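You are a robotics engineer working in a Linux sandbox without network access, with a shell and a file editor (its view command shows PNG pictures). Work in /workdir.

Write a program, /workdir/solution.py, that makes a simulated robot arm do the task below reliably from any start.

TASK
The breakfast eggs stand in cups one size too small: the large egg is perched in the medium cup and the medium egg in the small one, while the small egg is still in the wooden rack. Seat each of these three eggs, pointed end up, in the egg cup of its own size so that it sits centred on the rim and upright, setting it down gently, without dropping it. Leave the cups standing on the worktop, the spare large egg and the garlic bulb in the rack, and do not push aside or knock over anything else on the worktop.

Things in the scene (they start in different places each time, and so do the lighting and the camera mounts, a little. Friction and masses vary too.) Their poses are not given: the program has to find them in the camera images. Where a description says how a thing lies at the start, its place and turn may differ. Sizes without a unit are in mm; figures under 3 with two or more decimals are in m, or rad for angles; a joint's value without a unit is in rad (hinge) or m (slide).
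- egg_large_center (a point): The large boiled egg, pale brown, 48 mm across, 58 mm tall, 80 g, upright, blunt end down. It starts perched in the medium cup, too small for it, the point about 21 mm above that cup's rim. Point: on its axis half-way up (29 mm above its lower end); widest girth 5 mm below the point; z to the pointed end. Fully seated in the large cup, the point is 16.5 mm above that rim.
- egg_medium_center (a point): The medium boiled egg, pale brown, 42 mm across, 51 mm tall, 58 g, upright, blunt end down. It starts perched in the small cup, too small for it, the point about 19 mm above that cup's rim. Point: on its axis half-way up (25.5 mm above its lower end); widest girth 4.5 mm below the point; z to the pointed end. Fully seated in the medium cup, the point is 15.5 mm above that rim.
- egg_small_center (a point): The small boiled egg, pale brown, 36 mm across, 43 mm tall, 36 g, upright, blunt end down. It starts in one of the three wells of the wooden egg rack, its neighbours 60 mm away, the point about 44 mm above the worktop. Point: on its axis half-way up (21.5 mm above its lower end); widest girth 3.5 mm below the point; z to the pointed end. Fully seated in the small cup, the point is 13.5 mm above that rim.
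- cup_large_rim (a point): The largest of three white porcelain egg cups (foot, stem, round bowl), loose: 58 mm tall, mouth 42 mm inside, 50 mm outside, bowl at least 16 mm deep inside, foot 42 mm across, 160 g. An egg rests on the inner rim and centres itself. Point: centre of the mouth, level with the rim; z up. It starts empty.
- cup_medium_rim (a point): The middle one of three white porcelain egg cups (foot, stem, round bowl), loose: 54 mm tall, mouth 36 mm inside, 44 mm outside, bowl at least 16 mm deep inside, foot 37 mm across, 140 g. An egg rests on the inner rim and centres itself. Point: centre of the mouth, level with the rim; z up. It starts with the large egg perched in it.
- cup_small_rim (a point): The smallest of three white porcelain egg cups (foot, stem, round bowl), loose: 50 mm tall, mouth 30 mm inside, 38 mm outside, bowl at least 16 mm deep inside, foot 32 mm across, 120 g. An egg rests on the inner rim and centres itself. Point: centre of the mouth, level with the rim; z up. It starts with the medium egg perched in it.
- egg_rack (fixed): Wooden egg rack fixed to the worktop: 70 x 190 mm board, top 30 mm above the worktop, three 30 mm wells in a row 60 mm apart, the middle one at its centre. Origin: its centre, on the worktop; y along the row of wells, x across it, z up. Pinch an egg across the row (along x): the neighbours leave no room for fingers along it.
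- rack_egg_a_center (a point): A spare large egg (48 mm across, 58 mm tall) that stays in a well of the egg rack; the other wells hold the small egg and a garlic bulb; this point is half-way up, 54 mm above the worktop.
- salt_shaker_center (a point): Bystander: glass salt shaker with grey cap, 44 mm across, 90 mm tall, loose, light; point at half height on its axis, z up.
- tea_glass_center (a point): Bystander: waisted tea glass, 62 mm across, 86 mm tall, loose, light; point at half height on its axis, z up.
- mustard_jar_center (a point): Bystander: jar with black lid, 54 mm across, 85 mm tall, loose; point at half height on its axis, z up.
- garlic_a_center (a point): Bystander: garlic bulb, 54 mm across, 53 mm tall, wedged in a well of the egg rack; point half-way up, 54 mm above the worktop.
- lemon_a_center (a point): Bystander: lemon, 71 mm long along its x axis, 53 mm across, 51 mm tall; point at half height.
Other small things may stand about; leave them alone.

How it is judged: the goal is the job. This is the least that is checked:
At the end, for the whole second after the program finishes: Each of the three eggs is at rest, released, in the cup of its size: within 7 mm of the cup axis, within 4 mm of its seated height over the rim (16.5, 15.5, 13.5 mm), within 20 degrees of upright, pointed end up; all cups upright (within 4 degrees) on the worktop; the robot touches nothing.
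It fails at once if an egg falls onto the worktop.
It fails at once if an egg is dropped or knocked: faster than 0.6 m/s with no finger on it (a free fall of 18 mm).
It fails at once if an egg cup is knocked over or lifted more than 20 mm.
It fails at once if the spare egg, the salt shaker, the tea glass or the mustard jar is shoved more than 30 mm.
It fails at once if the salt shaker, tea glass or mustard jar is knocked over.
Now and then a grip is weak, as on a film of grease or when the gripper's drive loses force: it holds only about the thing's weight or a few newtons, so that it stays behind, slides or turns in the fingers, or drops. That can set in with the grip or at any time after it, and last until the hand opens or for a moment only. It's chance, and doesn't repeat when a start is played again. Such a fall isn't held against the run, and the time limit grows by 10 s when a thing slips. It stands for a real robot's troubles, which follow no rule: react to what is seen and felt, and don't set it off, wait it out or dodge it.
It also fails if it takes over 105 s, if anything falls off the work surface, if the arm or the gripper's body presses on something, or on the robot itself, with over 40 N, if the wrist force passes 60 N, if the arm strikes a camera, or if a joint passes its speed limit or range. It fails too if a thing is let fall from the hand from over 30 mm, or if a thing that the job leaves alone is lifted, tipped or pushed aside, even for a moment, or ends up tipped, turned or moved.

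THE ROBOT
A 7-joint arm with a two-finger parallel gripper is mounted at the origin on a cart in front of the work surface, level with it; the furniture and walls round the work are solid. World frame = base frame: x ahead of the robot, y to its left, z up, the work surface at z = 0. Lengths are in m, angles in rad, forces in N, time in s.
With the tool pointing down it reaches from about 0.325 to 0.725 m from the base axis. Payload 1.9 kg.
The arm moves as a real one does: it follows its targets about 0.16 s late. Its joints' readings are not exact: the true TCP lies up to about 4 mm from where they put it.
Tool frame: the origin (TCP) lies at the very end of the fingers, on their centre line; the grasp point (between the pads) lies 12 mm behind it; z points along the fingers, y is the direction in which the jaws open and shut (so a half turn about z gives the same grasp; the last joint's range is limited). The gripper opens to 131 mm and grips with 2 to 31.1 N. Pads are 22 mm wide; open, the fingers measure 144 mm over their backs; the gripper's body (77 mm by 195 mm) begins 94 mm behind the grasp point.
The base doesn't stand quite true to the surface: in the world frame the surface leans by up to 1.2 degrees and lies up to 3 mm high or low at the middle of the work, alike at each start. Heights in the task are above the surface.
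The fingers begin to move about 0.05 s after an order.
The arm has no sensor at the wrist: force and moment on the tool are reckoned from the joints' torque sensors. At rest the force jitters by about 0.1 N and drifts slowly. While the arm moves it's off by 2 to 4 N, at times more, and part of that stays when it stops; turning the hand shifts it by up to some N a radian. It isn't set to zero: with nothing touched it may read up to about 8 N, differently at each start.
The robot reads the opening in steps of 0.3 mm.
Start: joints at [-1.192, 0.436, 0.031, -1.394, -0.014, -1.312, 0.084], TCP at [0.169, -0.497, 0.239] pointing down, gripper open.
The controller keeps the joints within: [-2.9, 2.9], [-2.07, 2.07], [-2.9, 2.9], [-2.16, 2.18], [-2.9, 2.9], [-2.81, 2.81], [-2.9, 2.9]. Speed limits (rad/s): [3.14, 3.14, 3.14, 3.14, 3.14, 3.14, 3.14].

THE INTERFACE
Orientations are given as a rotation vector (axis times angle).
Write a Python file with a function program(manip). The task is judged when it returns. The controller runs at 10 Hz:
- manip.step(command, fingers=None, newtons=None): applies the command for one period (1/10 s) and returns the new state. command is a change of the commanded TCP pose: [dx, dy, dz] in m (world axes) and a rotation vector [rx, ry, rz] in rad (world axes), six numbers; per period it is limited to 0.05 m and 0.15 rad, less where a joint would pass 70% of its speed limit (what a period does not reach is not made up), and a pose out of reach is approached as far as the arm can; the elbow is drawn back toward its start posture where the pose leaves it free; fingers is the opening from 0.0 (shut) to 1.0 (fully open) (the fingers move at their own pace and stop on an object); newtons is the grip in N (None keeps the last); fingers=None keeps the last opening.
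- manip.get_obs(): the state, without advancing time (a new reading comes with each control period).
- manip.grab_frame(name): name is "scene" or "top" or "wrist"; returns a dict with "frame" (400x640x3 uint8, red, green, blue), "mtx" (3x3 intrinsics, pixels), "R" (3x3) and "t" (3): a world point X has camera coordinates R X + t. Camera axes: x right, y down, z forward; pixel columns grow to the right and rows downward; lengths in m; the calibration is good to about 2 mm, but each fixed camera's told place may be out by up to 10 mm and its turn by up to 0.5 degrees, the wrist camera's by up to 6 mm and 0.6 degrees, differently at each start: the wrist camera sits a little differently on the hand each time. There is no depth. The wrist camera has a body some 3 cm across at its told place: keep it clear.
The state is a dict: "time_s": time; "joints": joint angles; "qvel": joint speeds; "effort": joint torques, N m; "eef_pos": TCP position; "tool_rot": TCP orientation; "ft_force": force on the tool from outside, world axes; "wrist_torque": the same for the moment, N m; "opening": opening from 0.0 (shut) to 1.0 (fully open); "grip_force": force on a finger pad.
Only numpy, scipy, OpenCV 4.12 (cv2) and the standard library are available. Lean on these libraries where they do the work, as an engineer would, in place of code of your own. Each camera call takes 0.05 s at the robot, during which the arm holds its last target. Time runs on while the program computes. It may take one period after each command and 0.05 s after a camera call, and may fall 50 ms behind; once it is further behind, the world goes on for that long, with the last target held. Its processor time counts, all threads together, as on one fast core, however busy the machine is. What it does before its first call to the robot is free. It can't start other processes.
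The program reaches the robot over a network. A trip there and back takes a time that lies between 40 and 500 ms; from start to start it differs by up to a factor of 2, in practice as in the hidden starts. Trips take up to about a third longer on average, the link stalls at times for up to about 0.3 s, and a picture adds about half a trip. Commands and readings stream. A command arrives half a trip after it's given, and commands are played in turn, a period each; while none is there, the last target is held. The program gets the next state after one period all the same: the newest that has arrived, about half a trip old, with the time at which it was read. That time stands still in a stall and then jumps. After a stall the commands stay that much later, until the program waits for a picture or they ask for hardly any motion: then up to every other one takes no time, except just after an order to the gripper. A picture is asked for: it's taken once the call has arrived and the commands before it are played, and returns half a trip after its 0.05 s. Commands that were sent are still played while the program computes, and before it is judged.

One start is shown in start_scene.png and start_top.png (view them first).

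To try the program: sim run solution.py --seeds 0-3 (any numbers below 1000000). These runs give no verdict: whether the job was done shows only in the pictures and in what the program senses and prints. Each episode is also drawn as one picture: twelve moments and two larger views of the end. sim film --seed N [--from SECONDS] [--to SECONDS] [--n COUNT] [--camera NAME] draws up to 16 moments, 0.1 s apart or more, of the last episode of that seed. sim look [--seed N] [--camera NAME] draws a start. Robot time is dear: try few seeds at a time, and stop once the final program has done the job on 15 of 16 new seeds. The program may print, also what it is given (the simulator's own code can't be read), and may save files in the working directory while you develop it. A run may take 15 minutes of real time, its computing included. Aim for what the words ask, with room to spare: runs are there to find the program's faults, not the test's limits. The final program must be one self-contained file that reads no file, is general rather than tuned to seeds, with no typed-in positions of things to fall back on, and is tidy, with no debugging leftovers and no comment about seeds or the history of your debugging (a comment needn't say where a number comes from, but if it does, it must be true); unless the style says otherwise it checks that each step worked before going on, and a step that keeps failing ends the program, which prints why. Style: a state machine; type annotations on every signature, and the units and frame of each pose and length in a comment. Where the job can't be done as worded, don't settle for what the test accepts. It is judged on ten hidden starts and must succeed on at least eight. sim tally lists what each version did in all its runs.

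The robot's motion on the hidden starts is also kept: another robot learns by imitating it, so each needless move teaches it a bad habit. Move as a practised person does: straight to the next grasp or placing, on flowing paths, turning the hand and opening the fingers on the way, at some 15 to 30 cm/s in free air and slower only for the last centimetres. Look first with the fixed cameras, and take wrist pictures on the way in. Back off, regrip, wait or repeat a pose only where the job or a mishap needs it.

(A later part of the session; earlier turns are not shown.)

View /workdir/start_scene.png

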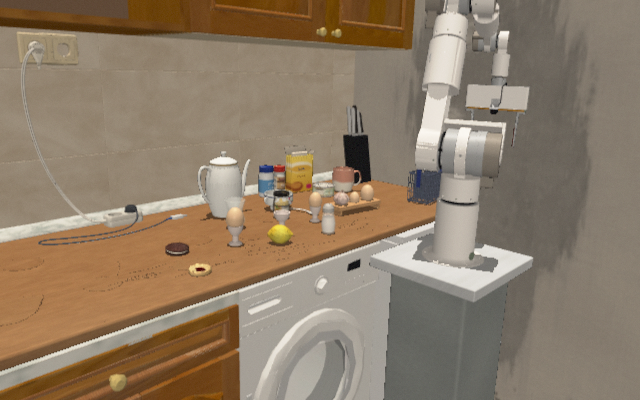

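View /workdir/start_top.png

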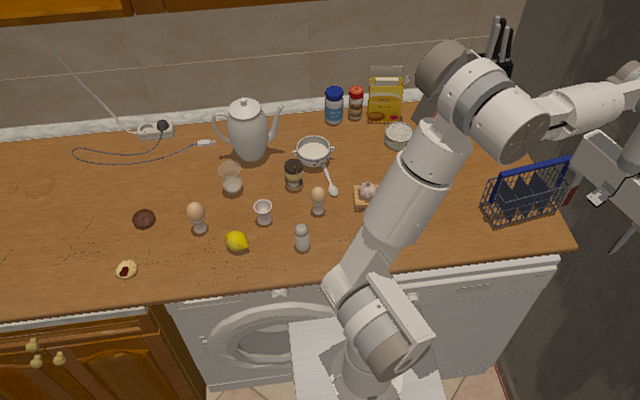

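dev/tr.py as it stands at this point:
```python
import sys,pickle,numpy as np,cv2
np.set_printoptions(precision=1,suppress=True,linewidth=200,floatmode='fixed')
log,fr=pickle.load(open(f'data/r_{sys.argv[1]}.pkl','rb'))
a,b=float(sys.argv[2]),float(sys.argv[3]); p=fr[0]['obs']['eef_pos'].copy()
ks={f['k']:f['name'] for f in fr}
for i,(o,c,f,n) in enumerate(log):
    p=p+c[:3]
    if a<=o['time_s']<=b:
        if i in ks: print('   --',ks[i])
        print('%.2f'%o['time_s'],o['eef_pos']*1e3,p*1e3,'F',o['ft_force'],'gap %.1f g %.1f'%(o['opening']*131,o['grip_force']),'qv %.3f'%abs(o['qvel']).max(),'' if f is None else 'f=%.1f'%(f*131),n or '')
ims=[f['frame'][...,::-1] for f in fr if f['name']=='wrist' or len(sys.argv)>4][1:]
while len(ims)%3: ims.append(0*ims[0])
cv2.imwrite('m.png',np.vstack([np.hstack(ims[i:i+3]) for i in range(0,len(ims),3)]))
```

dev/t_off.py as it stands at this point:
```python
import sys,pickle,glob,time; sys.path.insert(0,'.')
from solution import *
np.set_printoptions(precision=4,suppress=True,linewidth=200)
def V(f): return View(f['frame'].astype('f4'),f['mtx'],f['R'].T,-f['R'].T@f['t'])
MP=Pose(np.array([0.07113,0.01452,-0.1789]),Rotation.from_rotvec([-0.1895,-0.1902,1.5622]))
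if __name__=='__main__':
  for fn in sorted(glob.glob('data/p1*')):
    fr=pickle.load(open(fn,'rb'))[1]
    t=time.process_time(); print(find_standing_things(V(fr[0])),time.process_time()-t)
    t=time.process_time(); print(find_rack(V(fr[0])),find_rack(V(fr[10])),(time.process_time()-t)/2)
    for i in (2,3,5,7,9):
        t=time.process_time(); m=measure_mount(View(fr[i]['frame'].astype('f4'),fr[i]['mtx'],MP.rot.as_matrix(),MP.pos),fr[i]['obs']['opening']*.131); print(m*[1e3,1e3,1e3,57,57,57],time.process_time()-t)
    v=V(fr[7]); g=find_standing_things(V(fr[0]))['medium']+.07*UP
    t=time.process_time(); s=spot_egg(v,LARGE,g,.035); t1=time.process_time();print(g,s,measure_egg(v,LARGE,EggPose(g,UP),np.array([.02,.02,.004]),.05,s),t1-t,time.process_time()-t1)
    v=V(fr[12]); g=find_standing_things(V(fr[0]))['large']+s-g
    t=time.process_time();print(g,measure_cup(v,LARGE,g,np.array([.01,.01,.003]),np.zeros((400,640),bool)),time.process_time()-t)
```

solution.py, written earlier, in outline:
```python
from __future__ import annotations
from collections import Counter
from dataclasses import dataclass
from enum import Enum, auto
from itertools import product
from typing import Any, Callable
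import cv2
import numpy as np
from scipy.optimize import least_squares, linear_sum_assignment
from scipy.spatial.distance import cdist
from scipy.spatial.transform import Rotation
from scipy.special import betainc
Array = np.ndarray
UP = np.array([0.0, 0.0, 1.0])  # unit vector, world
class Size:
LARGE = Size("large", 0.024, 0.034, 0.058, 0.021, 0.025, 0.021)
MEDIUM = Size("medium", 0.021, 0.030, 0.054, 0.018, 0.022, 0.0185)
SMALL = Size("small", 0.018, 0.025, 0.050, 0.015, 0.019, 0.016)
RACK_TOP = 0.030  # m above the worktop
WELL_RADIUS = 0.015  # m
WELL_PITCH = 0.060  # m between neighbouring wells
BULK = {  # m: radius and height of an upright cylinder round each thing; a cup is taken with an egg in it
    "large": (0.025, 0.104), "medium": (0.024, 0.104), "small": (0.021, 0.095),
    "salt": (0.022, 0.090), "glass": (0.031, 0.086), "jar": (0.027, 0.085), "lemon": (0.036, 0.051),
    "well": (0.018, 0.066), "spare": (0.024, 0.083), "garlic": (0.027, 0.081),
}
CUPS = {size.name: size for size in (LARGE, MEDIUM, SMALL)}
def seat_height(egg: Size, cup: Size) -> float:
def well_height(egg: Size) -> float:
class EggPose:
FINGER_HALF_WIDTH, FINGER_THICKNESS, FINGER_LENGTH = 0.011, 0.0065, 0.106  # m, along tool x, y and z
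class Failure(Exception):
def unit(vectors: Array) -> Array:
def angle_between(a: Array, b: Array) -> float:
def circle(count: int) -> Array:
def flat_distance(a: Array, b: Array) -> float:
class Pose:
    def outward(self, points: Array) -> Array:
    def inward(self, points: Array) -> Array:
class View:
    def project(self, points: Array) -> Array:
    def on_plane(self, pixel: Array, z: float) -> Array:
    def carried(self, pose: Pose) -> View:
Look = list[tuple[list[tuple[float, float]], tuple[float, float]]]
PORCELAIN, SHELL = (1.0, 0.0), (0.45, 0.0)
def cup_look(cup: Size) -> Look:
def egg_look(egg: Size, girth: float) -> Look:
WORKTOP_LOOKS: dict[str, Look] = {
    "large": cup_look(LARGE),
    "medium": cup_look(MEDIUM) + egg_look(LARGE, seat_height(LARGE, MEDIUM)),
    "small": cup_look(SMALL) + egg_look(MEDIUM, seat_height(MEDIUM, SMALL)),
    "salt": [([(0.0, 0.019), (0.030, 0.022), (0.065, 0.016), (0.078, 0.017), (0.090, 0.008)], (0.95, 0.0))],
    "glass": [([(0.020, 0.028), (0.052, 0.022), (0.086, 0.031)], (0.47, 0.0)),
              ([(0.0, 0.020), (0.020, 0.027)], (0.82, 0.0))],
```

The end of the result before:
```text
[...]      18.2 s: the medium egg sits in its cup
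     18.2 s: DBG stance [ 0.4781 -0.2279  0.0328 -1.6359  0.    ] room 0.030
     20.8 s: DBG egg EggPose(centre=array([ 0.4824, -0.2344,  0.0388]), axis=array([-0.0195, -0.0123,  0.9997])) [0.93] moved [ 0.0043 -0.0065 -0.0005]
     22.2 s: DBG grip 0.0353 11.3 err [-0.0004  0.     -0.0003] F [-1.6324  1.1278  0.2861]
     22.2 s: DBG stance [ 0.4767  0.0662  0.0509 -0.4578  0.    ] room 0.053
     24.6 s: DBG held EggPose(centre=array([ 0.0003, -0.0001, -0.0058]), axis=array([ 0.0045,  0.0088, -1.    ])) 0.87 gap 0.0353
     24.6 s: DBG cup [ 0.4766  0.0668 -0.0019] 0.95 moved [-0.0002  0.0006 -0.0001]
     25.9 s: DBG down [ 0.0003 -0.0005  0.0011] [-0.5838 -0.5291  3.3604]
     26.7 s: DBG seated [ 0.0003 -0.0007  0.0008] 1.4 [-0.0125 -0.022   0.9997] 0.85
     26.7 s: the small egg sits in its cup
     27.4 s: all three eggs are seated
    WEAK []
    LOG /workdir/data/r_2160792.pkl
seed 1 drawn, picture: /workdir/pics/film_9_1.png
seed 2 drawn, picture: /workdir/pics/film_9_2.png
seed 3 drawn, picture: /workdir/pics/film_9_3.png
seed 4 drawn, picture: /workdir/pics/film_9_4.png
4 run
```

```bash
cd /workdir; python3 dev/tr.py 2160780 0 1.5; python3 dev/tr.py 2160780 3.9 11 | cut -c1-130
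cat > dev/t_z.py <<'E'
import sys; sys.path.insert(0,'dev')
from t_off import *
import solution as S
np.set_printoptions(precision=1,floatmode='fixed')
def tv(f): return View(f['frame'].astype('f4'),f['mtx'],MP.rot.as_matrix(),MP.pos)
def tool(f):
    v=V(f); rot=Rotation.from_matrix(v.axes)*MP.rot.inv(); return Pose(v.eye-rot.apply(MP.pos),rot)
R=[]
for fn in sorted(glob.glob('data/r_*')):
    log,fr=pickle.load(open(fn,'rb')); W=[f for f in fr if f['name']=='wrist']
    if len(W)!=10 or fn<'data/r_216': continue
    err=measure_mount(tv(W[0]),.131); row=[]
    for k,(egg,src) in enumerate(((LARGE,'medium'),(MEDIUM,'small'),(SMALL,'well'))):
        a,b,c=W[1+3*k:4+3*k]; vt=lambda f:remounted(tv(f),err); vw=lambda f:vt(f).carried(tool(f))
        tg=[o for o,*_ in log[a['k']:b['k']] if o['grip_force']>8][1]; Tg=Pose(tg['eef_pos'],Rotation.from_rotvec(tg['tool_rot']))
        held,_=measure_egg(vt(b),egg,EggPose(-.0065*UP,-UP),np.array([.004,.001,.004]),.15)
        near=Tg.outward(held.centre)
        far,_=measure_egg(vw(a),egg,EggPose(near,UP),np.full(3,.02),.04)
        seat,_=measure_egg(vw(c),egg,EggPose(tool(c).outward(held.centre),UP),np.full(3,.004),.2)
        base=seat.centre-seat_height(egg,egg)*UP
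        cup,sh=measure_cup(vw(b),egg,base,np.full(3,.02),hand_mask(vt(b),egg,held))
        row.append(np.r_[(near[2]-resting_height(egg,src)),base[2],far.centre-near,cup-base]*1e3)
        print(fn[5:],egg.name[0],'src',near[:2]*1e3,row[-1][:1],'dst',base[:2]*1e3,row[-1][1:2],'far-near',row[-1][2:5],'cup-seat',row[-1][5:])
    R.append(row)
print(np.mean(R,0),np.std(R,0),sep='\n')
E
python3 dev/t_z.py
```

```text
0.04 [ 168.5 -494.4  236.3] [ 168.5 -494.4  236.3] F [-0.2 -0.5 -3.7] gap 130.9 g 0.0 qv 0.001  
   -- wrist
0.88 [ 168.5 -494.4  236.3] [ 169.5 -492.5  236.3] F [-0.1 -0.6 -3.6] gap 130.9 g 0.0 qv 0.001  
0.98 [ 168.5 -494.4  236.3] [ 173.3 -485.0  236.3] F [-0.1 -0.6 -3.6] gap 130.9 g 0.0 qv 0.001  
1.08 [ 168.6 -494.5  236.5] [ 181.0 -469.8  236.3] F [-0.3 -1.5 -2.9] gap 130.9 g 0.0 qv 0.078  
1.18 [ 170.2 -491.4  237.4] [ 191.6 -448.8  236.2] F [-1.1 -1.8 -3.1] gap 130.9 g 0.0 qv 0.170  
1.28 [ 175.2 -482.0  237.6] [ 203.2 -425.7  236.2] F [-0.7 -1.9 -4.0] gap 130.9 g 0.0 qv 0.339  
1.38 [ 183.5 -466.0  238.1] [ 214.8 -402.6  236.0] F [ 0.4 -0.6 -4.4] gap 130.9 g 0.0 qv 0.467  
1.48 [ 193.9 -445.4  238.7] [ 226.5 -379.3  235.8] F [-0.3 -1.8 -4.2] gap 130.9 g 0.0 qv 0.509  
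3.98 [471.7 154.7 169.2] [495.9 214.4 145.9] F [ 0.3 -0.5 -4.0] gap 64.1 g 0.0 qv 0.443  
4.08 [481.4 177.9 161.1] [499.2 222.2 142.8] F [-0.5 -0.6 -3.5] gap 64.1 g 0.0 qv 0.433  
4.18 [489.1 198.0 153.4] [500.1 224.2 142.0] F [-1.4 -0.2 -2.7] gap 64.1 g 0.0 qv 0.354  
   -- wrist
4.52 [499.6 220.4 144.7] [500.1 224.2 142.0] F [ 0.4  0.9 -2.7] gap 64.1 g 0.0 qv 0.026  
4.62 [500.0 220.6 144.7] [500.1 224.2 142.0] F [ 0.6  0.8 -2.4] gap 64.1 g 0.0 qv 0.011  
4.72 [500.1 220.6 144.6] [500.1 224.2 142.0] F [ 0.7  0.4 -2.4] gap 64.1 g 0.0 qv 0.095  
4.82 [500.0 220.8 144.5] [500.1 224.2 142.0] F [ 1.1  0.5 -2.6] gap 64.1 g 0.0 qv 0.120  
4.92 [499.9 221.0 144.3] [500.1 224.2 142.0] F [ 1.0  0.2 -2.6] gap 64.1 g 0.0 qv 0.122  
5.02 [499.9 221.2 144.3] [500.1 224.2 142.0] F [ 1.0  0.6 -2.9] gap 64.1 g 0.0 qv 0.121  
5.12 [499.9 221.3 144.2] [500.1 224.2 142.0] F [ 0.9  0.3 -2.9] gap 64.1 g 0.0 qv 0.115  
5.22 [500.0 221.4 144.2] [500.1 224.2 142.0] F [ 0.8  0.2 -2.8] gap 64.1 g 0.0 qv 0.112  
5.32 [500.0 221.4 144.2] [497.6 225.9 133.9] F [ 0.9  0.3 -2.8] gap 64.1 g 0.0 qv 0.106  
5.42 [500.0 221.4 144.2] [492.9 229.1 116.5] F [ 0.7  0.3 -2.5] gap 64.1 g 0.0 qv 0.103  
5.52 [500.2 222.5 141.9] [490.4 230.9  97.5] F [-0.2  0.3 -2.6] gap 64.1 g 0.0 qv 0.153  
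5.62 [497.6 224.3 131.2] [490.4 230.9  81.3] F [ 0.1 -0.6 -2.6] gap 64.1 g 0.0 qv 0.354  
5.72 [493.1 227.4 113.9] [490.4 230.9  69.9] F [ 0.1 -0.4 -3.3] gap 64.1 g 0.0 qv 0.436  
5.81 [490.9 228.7  97.6] [490.4 230.9  63.2] F [-0.6 -0.2 -3.6] gap 64.1 g 0.0 qv 0.400  
5.92 [490.0 228.6  81.1] [490.4 230.9  60.3] F [-1.1  0.7 -3.8] gap 64.1 g 0.0 qv 0.296  
6.02 [490.0 228.3  70.8] [490.4 230.9  59.5] F [-0.1  0.3 -4.4] gap 64.1 g 0.0 qv 0.189  
6.12 [490.3 228.2  65.2] [490.4 230.9  59.5] F [-0.1  0.3 -3.5] gap 64.1 g 0.0 qv 0.099  
6.22 [490.5 228.3  62.9] [490.4 230.9  59.5] F [ 0.6 -0.2 -3.3] gap 64.1 g 0.0 qv 0.078 f=42.0 12.0
   -- top
6.62 [490.3 227.8  61.8] [490.4 230.9  62.3] F [-0.6 -1.2 -3.5] gap 47.2 g 12.0 qv 0.005  
6.72 [490.3 227.8  61.8] [490.4 230.9  76.3] F [-0.4 -1.2 -3.5] gap 47.2 g 12.0 qv 0.008  
6.82 [490.3 228.0  62.1] [490.4 230.9  99.6] F [ 0.4 -0.8 -4.4] gap 47.2 g 12.0 qv 0.055  
6.92 [488.8 228.0  67.6] [489.9 231.9 122.9] F [-0.6 -0.1 -6.0] gap 47.2 g 12.0 qv 0.266  
7.02 [489.9 228.2  84.6] [487.8 236.0 136.9] F [-0.3 -0.9 -5.2] gap 47.2 g 12.0 qv 0.455  
7.12 [490.6 228.7 107.1] [483.7 244.2 139.8] F [-0.0  0.5 -4.2] gap 47.2 g 12.0 qv 0.509  
7.22 [490.8 230.0 127.7] [477.9 255.4 139.8] F [ 0.0 -0.5 -4.0] gap 47.2 g 12.0 qv 0.371  
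7.32 [488.2 235.5 138.9] [471.7 267.7 139.8] F [-0.7 -0.3 -4.0] gap 47.2 g 12.0 qv 0.505  
7.42 [483.2 244.2 142.0] [465.5 280.0 139.8] F [-0.0 -0.6 -4.3] gap 47.2 g 12.0 qv 0.695  
7.52 [477.7 255.7 142.9] [459.2 292.3 139.8] F [ 0.5 -1.0 -4.5] gap 47.2 g 12.0 qv 0.804  
7.62 [471.3 267.8 142.8] [453.0 304.6 139.8] F [-0.7 -0.8 -4.0] gap 47.2 g 12.0 qv 0.838  
7.72 [465.1 280.0 142.9] [446.7 316.9 139.8] F [ 0.2 -0.0 -4.7] gap 47.2 g 12.0 qv 0.850  
7.82 [458.8 292.3 142.9] [440.5 329.2 139.8] F [-0.8 -0.1 -4.2] gap 47.2 g 12.0 qv 0.857  
7.92 [452.6 304.6 143.1] [434.3 341.4 139.8] F [ 0.5  0.2 -4.7] gap 47.2 g 12.0 qv 0.860  
8.02 [446.1 316.6 143.4] [428.0 353.7 139.8] F [-0.1 -0.4 -4.2] gap 47.2 g 12.0 qv 0.865  
8.12 [439.7 328.7 143.2] [422.3 365.0 139.8] F [-0.9  0.7 -4.2] gap 47.2 g 12.0 qv 0.870  
8.22 [433.5 341.0 143.3] [418.1 373.2 139.8] F [-1.3  0.0 -4.4] gap 47.2 g 12.0 qv 0.866  
8.32 [427.4 353.0 143.2] [416.1 377.3 139.8] F [-0.3 -0.7 -4.8] gap 47.2 g 12.0 qv 0.807  
8.42 [421.9 363.5 143.2] [415.5 378.3 139.8] F [ 0.4 -0.5 -5.3] gap 47.2 g 12.0 qv 0.643  
   -- wrist
8.76 [415.8 375.3 142.7] [414.3 377.6 134.1] F [-1.1 -0.6 -5.0] gap 47.2 g 12.0 qv 0.036  
8.86 [415.8 375.2 142.3] [411.9 376.4 121.2] F [-0.6 -0.6 -4.3] gap 47.2 g 12.0 qv 0.014  
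8.96 [416.2 375.5 140.8] [410.6 375.7 105.6] F [-0.6  0.4 -4.7] gap 47.2 g 12.0 qv 0.140  
9.06 [414.5 374.9 132.9] [410.6 375.7  90.6] F [-0.9  0.8 -3.4] gap 47.2 g 12.0 qv 0.285  
9.16 [411.9 373.7 119.3] [410.6 375.7  78.0] F [-1.3 -1.0 -4.2] gap 47.2 g 12.0 qv 0.359  
9.26 [410.8 373.1 104.3] [410.6 375.7  68.6] F [-1.0  0.0 -5.1] gap 47.2 g 12.0 qv 0.352  
9.36 [410.4 372.9  89.9] [410.6 375.7  62.6] F [-1.1  1.1 -3.3] gap 47.2 g 12.0 qv 0.303  
9.46 [410.2 372.8  78.1] [410.6 375.7  59.2] F [-1.2 -0.4 -3.4] gap 47.2 g 12.0 qv 0.234  
9.56 [410.3 372.8  69.7] [410.6 375.7  57.8] F [-2.3 -0.4 -3.7] gap 47.2 g 12.0 qv 0.162  
9.66 [410.6 372.8  64.5] [410.6 375.7  57.5] F [-0.5 -0.4 -3.1] gap 47.2 g 12.0 qv 0.119  
9.76 [411.3 372.1  62.8] [410.6 375.7  57.5] F [-1.9 -0.4  2.1] gap 47.2 g 12.0 qv 0.102  
9.86 [411.5 372.2  62.6] [410.6 375.7  57.5] F [-2.8 -1.3  5.7] gap 47.2 g 12.0 qv 0.092 f=64.0 
9.96 [411.8 373.2  62.1] [410.6 375.7  57.5] F [-0.2  0.8 -3.8] gap 48.7 g 0.0 qv 0.101  
10.06 [409.4 372.9  59.0] [410.6 375.7  57.5] F [-1.8  0.4 -3.7] gap 61.2 g 0.0 qv 0.083  
   -- wrist
10.40 [410.5 373.1  59.6] [410.6 375.7  60.4] F [-1.0 -0.2 -4.3] gap 64.1 g 0.0 qv 0.014  
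10.50 [410.6 373.0  59.6] [410.6 375.7  74.7] F [-1.1 -0.2 -4.6] gap 64.1 g 0.0 qv 0.009  
10.60 [410.3 372.6  60.1] [410.6 375.7  98.6] F [-1.0 -0.5 -4.6] gap 64.1 g 0.0 qv 0.064  
10.70 [409.3 371.8  65.9] [411.0 373.6 122.5] F [-0.3  0.5 -4.9] gap 64.1 g 0.0 qv 0.258  
10.80 [410.1 372.4  83.3] [412.8 365.5 136.9] F [-1.0  0.0 -3.5] gap 64.1 g 0.0 qv 0.456  
10.90 [410.9 372.5 106.4] [416.3 349.2 139.8] F [-0.1 -0.2 -3.3] gap 64.1 g 0.0 qv 0.498  
11.00 [411.7 370.0 127.3] [421.2 326.9 139.8] F [-1.4  0.1 -3.5] gap 64.1 g 0.0 qv 0.326  
r_2160757.pkl l src [517.5  85.2] [-1.1] dst [497.1 170.1] [-1.2] far-near [-0.6  0.6 -1.3] cup-seat [-0.6  0.9  0.3]
r_2160757.pkl m src [506.4 416.1] [-0.4] dst [517.0  85.0] [-1.7] far-near [0.3 0.3 1.2] cup-seat [-1.2  0.8 -3.8]
r_2160757.pkl s src [ 473.4 -313.3] [-1.7] dst [506.4 415.9] [0.2] far-near [ 0.3  1.5 -4.6] cup-seat [-2.1  1.2 -5.9]
r_2160780.pkl l src [490.8 227.8] [-0.5] dst [411.2 372.3] [0.8] far-near [-0.4  0.4 -1.2] cup-seat [-0.6  1.1 -1.8]
r_2160780.pkl m src [480.9  54.2] [-1.2] dst [490.5 227.0] [-1.0] far-near [0.6 0.5 0.4] cup-seat [ 0.3  1.4 -0.2]
r_2160780.pkl s src [ 390.6 -247.1] [-1.0] dst [480.4  55.5] [-2.1] far-near [ 0.8  0.6 -4.7] cup-seat [0.4 1.0 0.4]
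r_2160792.pkl l src [543.0 166.7] [-1.6] dst [512.4 373.7] [-1.0] far-near [-0.2  0.5 -0.9] cup-seat [-1.1  1.0 -2.8]
r_2160792.pkl m src [476.7  65.8] [-1.1] dst [542.6 166.3] [-2.4] far-near [ 0.1  0.5 -0.3] cup-seat [-0.3  0.9 -1.3]
r_2160792.pkl s src [ 482.1 -234.7] [-2.1] dst [476.9  66.1] [-0.9] far-near [ 0.5  0.6 -1.6] cup-seat [-0.5  1.0 -2.6]
r_2160798.pkl l src [450.0  80.3] [-0.1] dst [501.8 147.2] [-1.7] far-near [0.1 0.1 1.2] cup-seat [-0.7  1.0 -1.9]
r_2160798.pkl m src [433.8 390.4] [0.3] dst [449.6  80.0] [-0.9] far-near [0.3 0.3 2.0] cup-seat [-0.9  1.0 -4.1]
r_2160798.pkl s src [ 525.5 -211.7] [-2.2] dst [433.6 390.2] [0.3] far-near [ 0.5  0.6 -0.3] cup-seat [-1.3  1.0 -3.3]
[[-0.8 -0.8 -0.3  0.4 -0.5 -0.7  1.0 -1.5]
 [-0.6 -1.5  0.3  0.4  0.8 -0.5  1.0 -2.3]
 [-1.7 -0.6  0.5  0.9 -2.8 -0.9  1.0 -2.9]]
[[0.6 0.9 0.3 0.2 1.0 0.2 0.1 1.1]
 [0.6 0.6 0.2 0.1 0.9 0.6 0.2 1.6]
 [0.5 0.9 0.2 0.4 1.9 1.0 0.1 2.2]]
```

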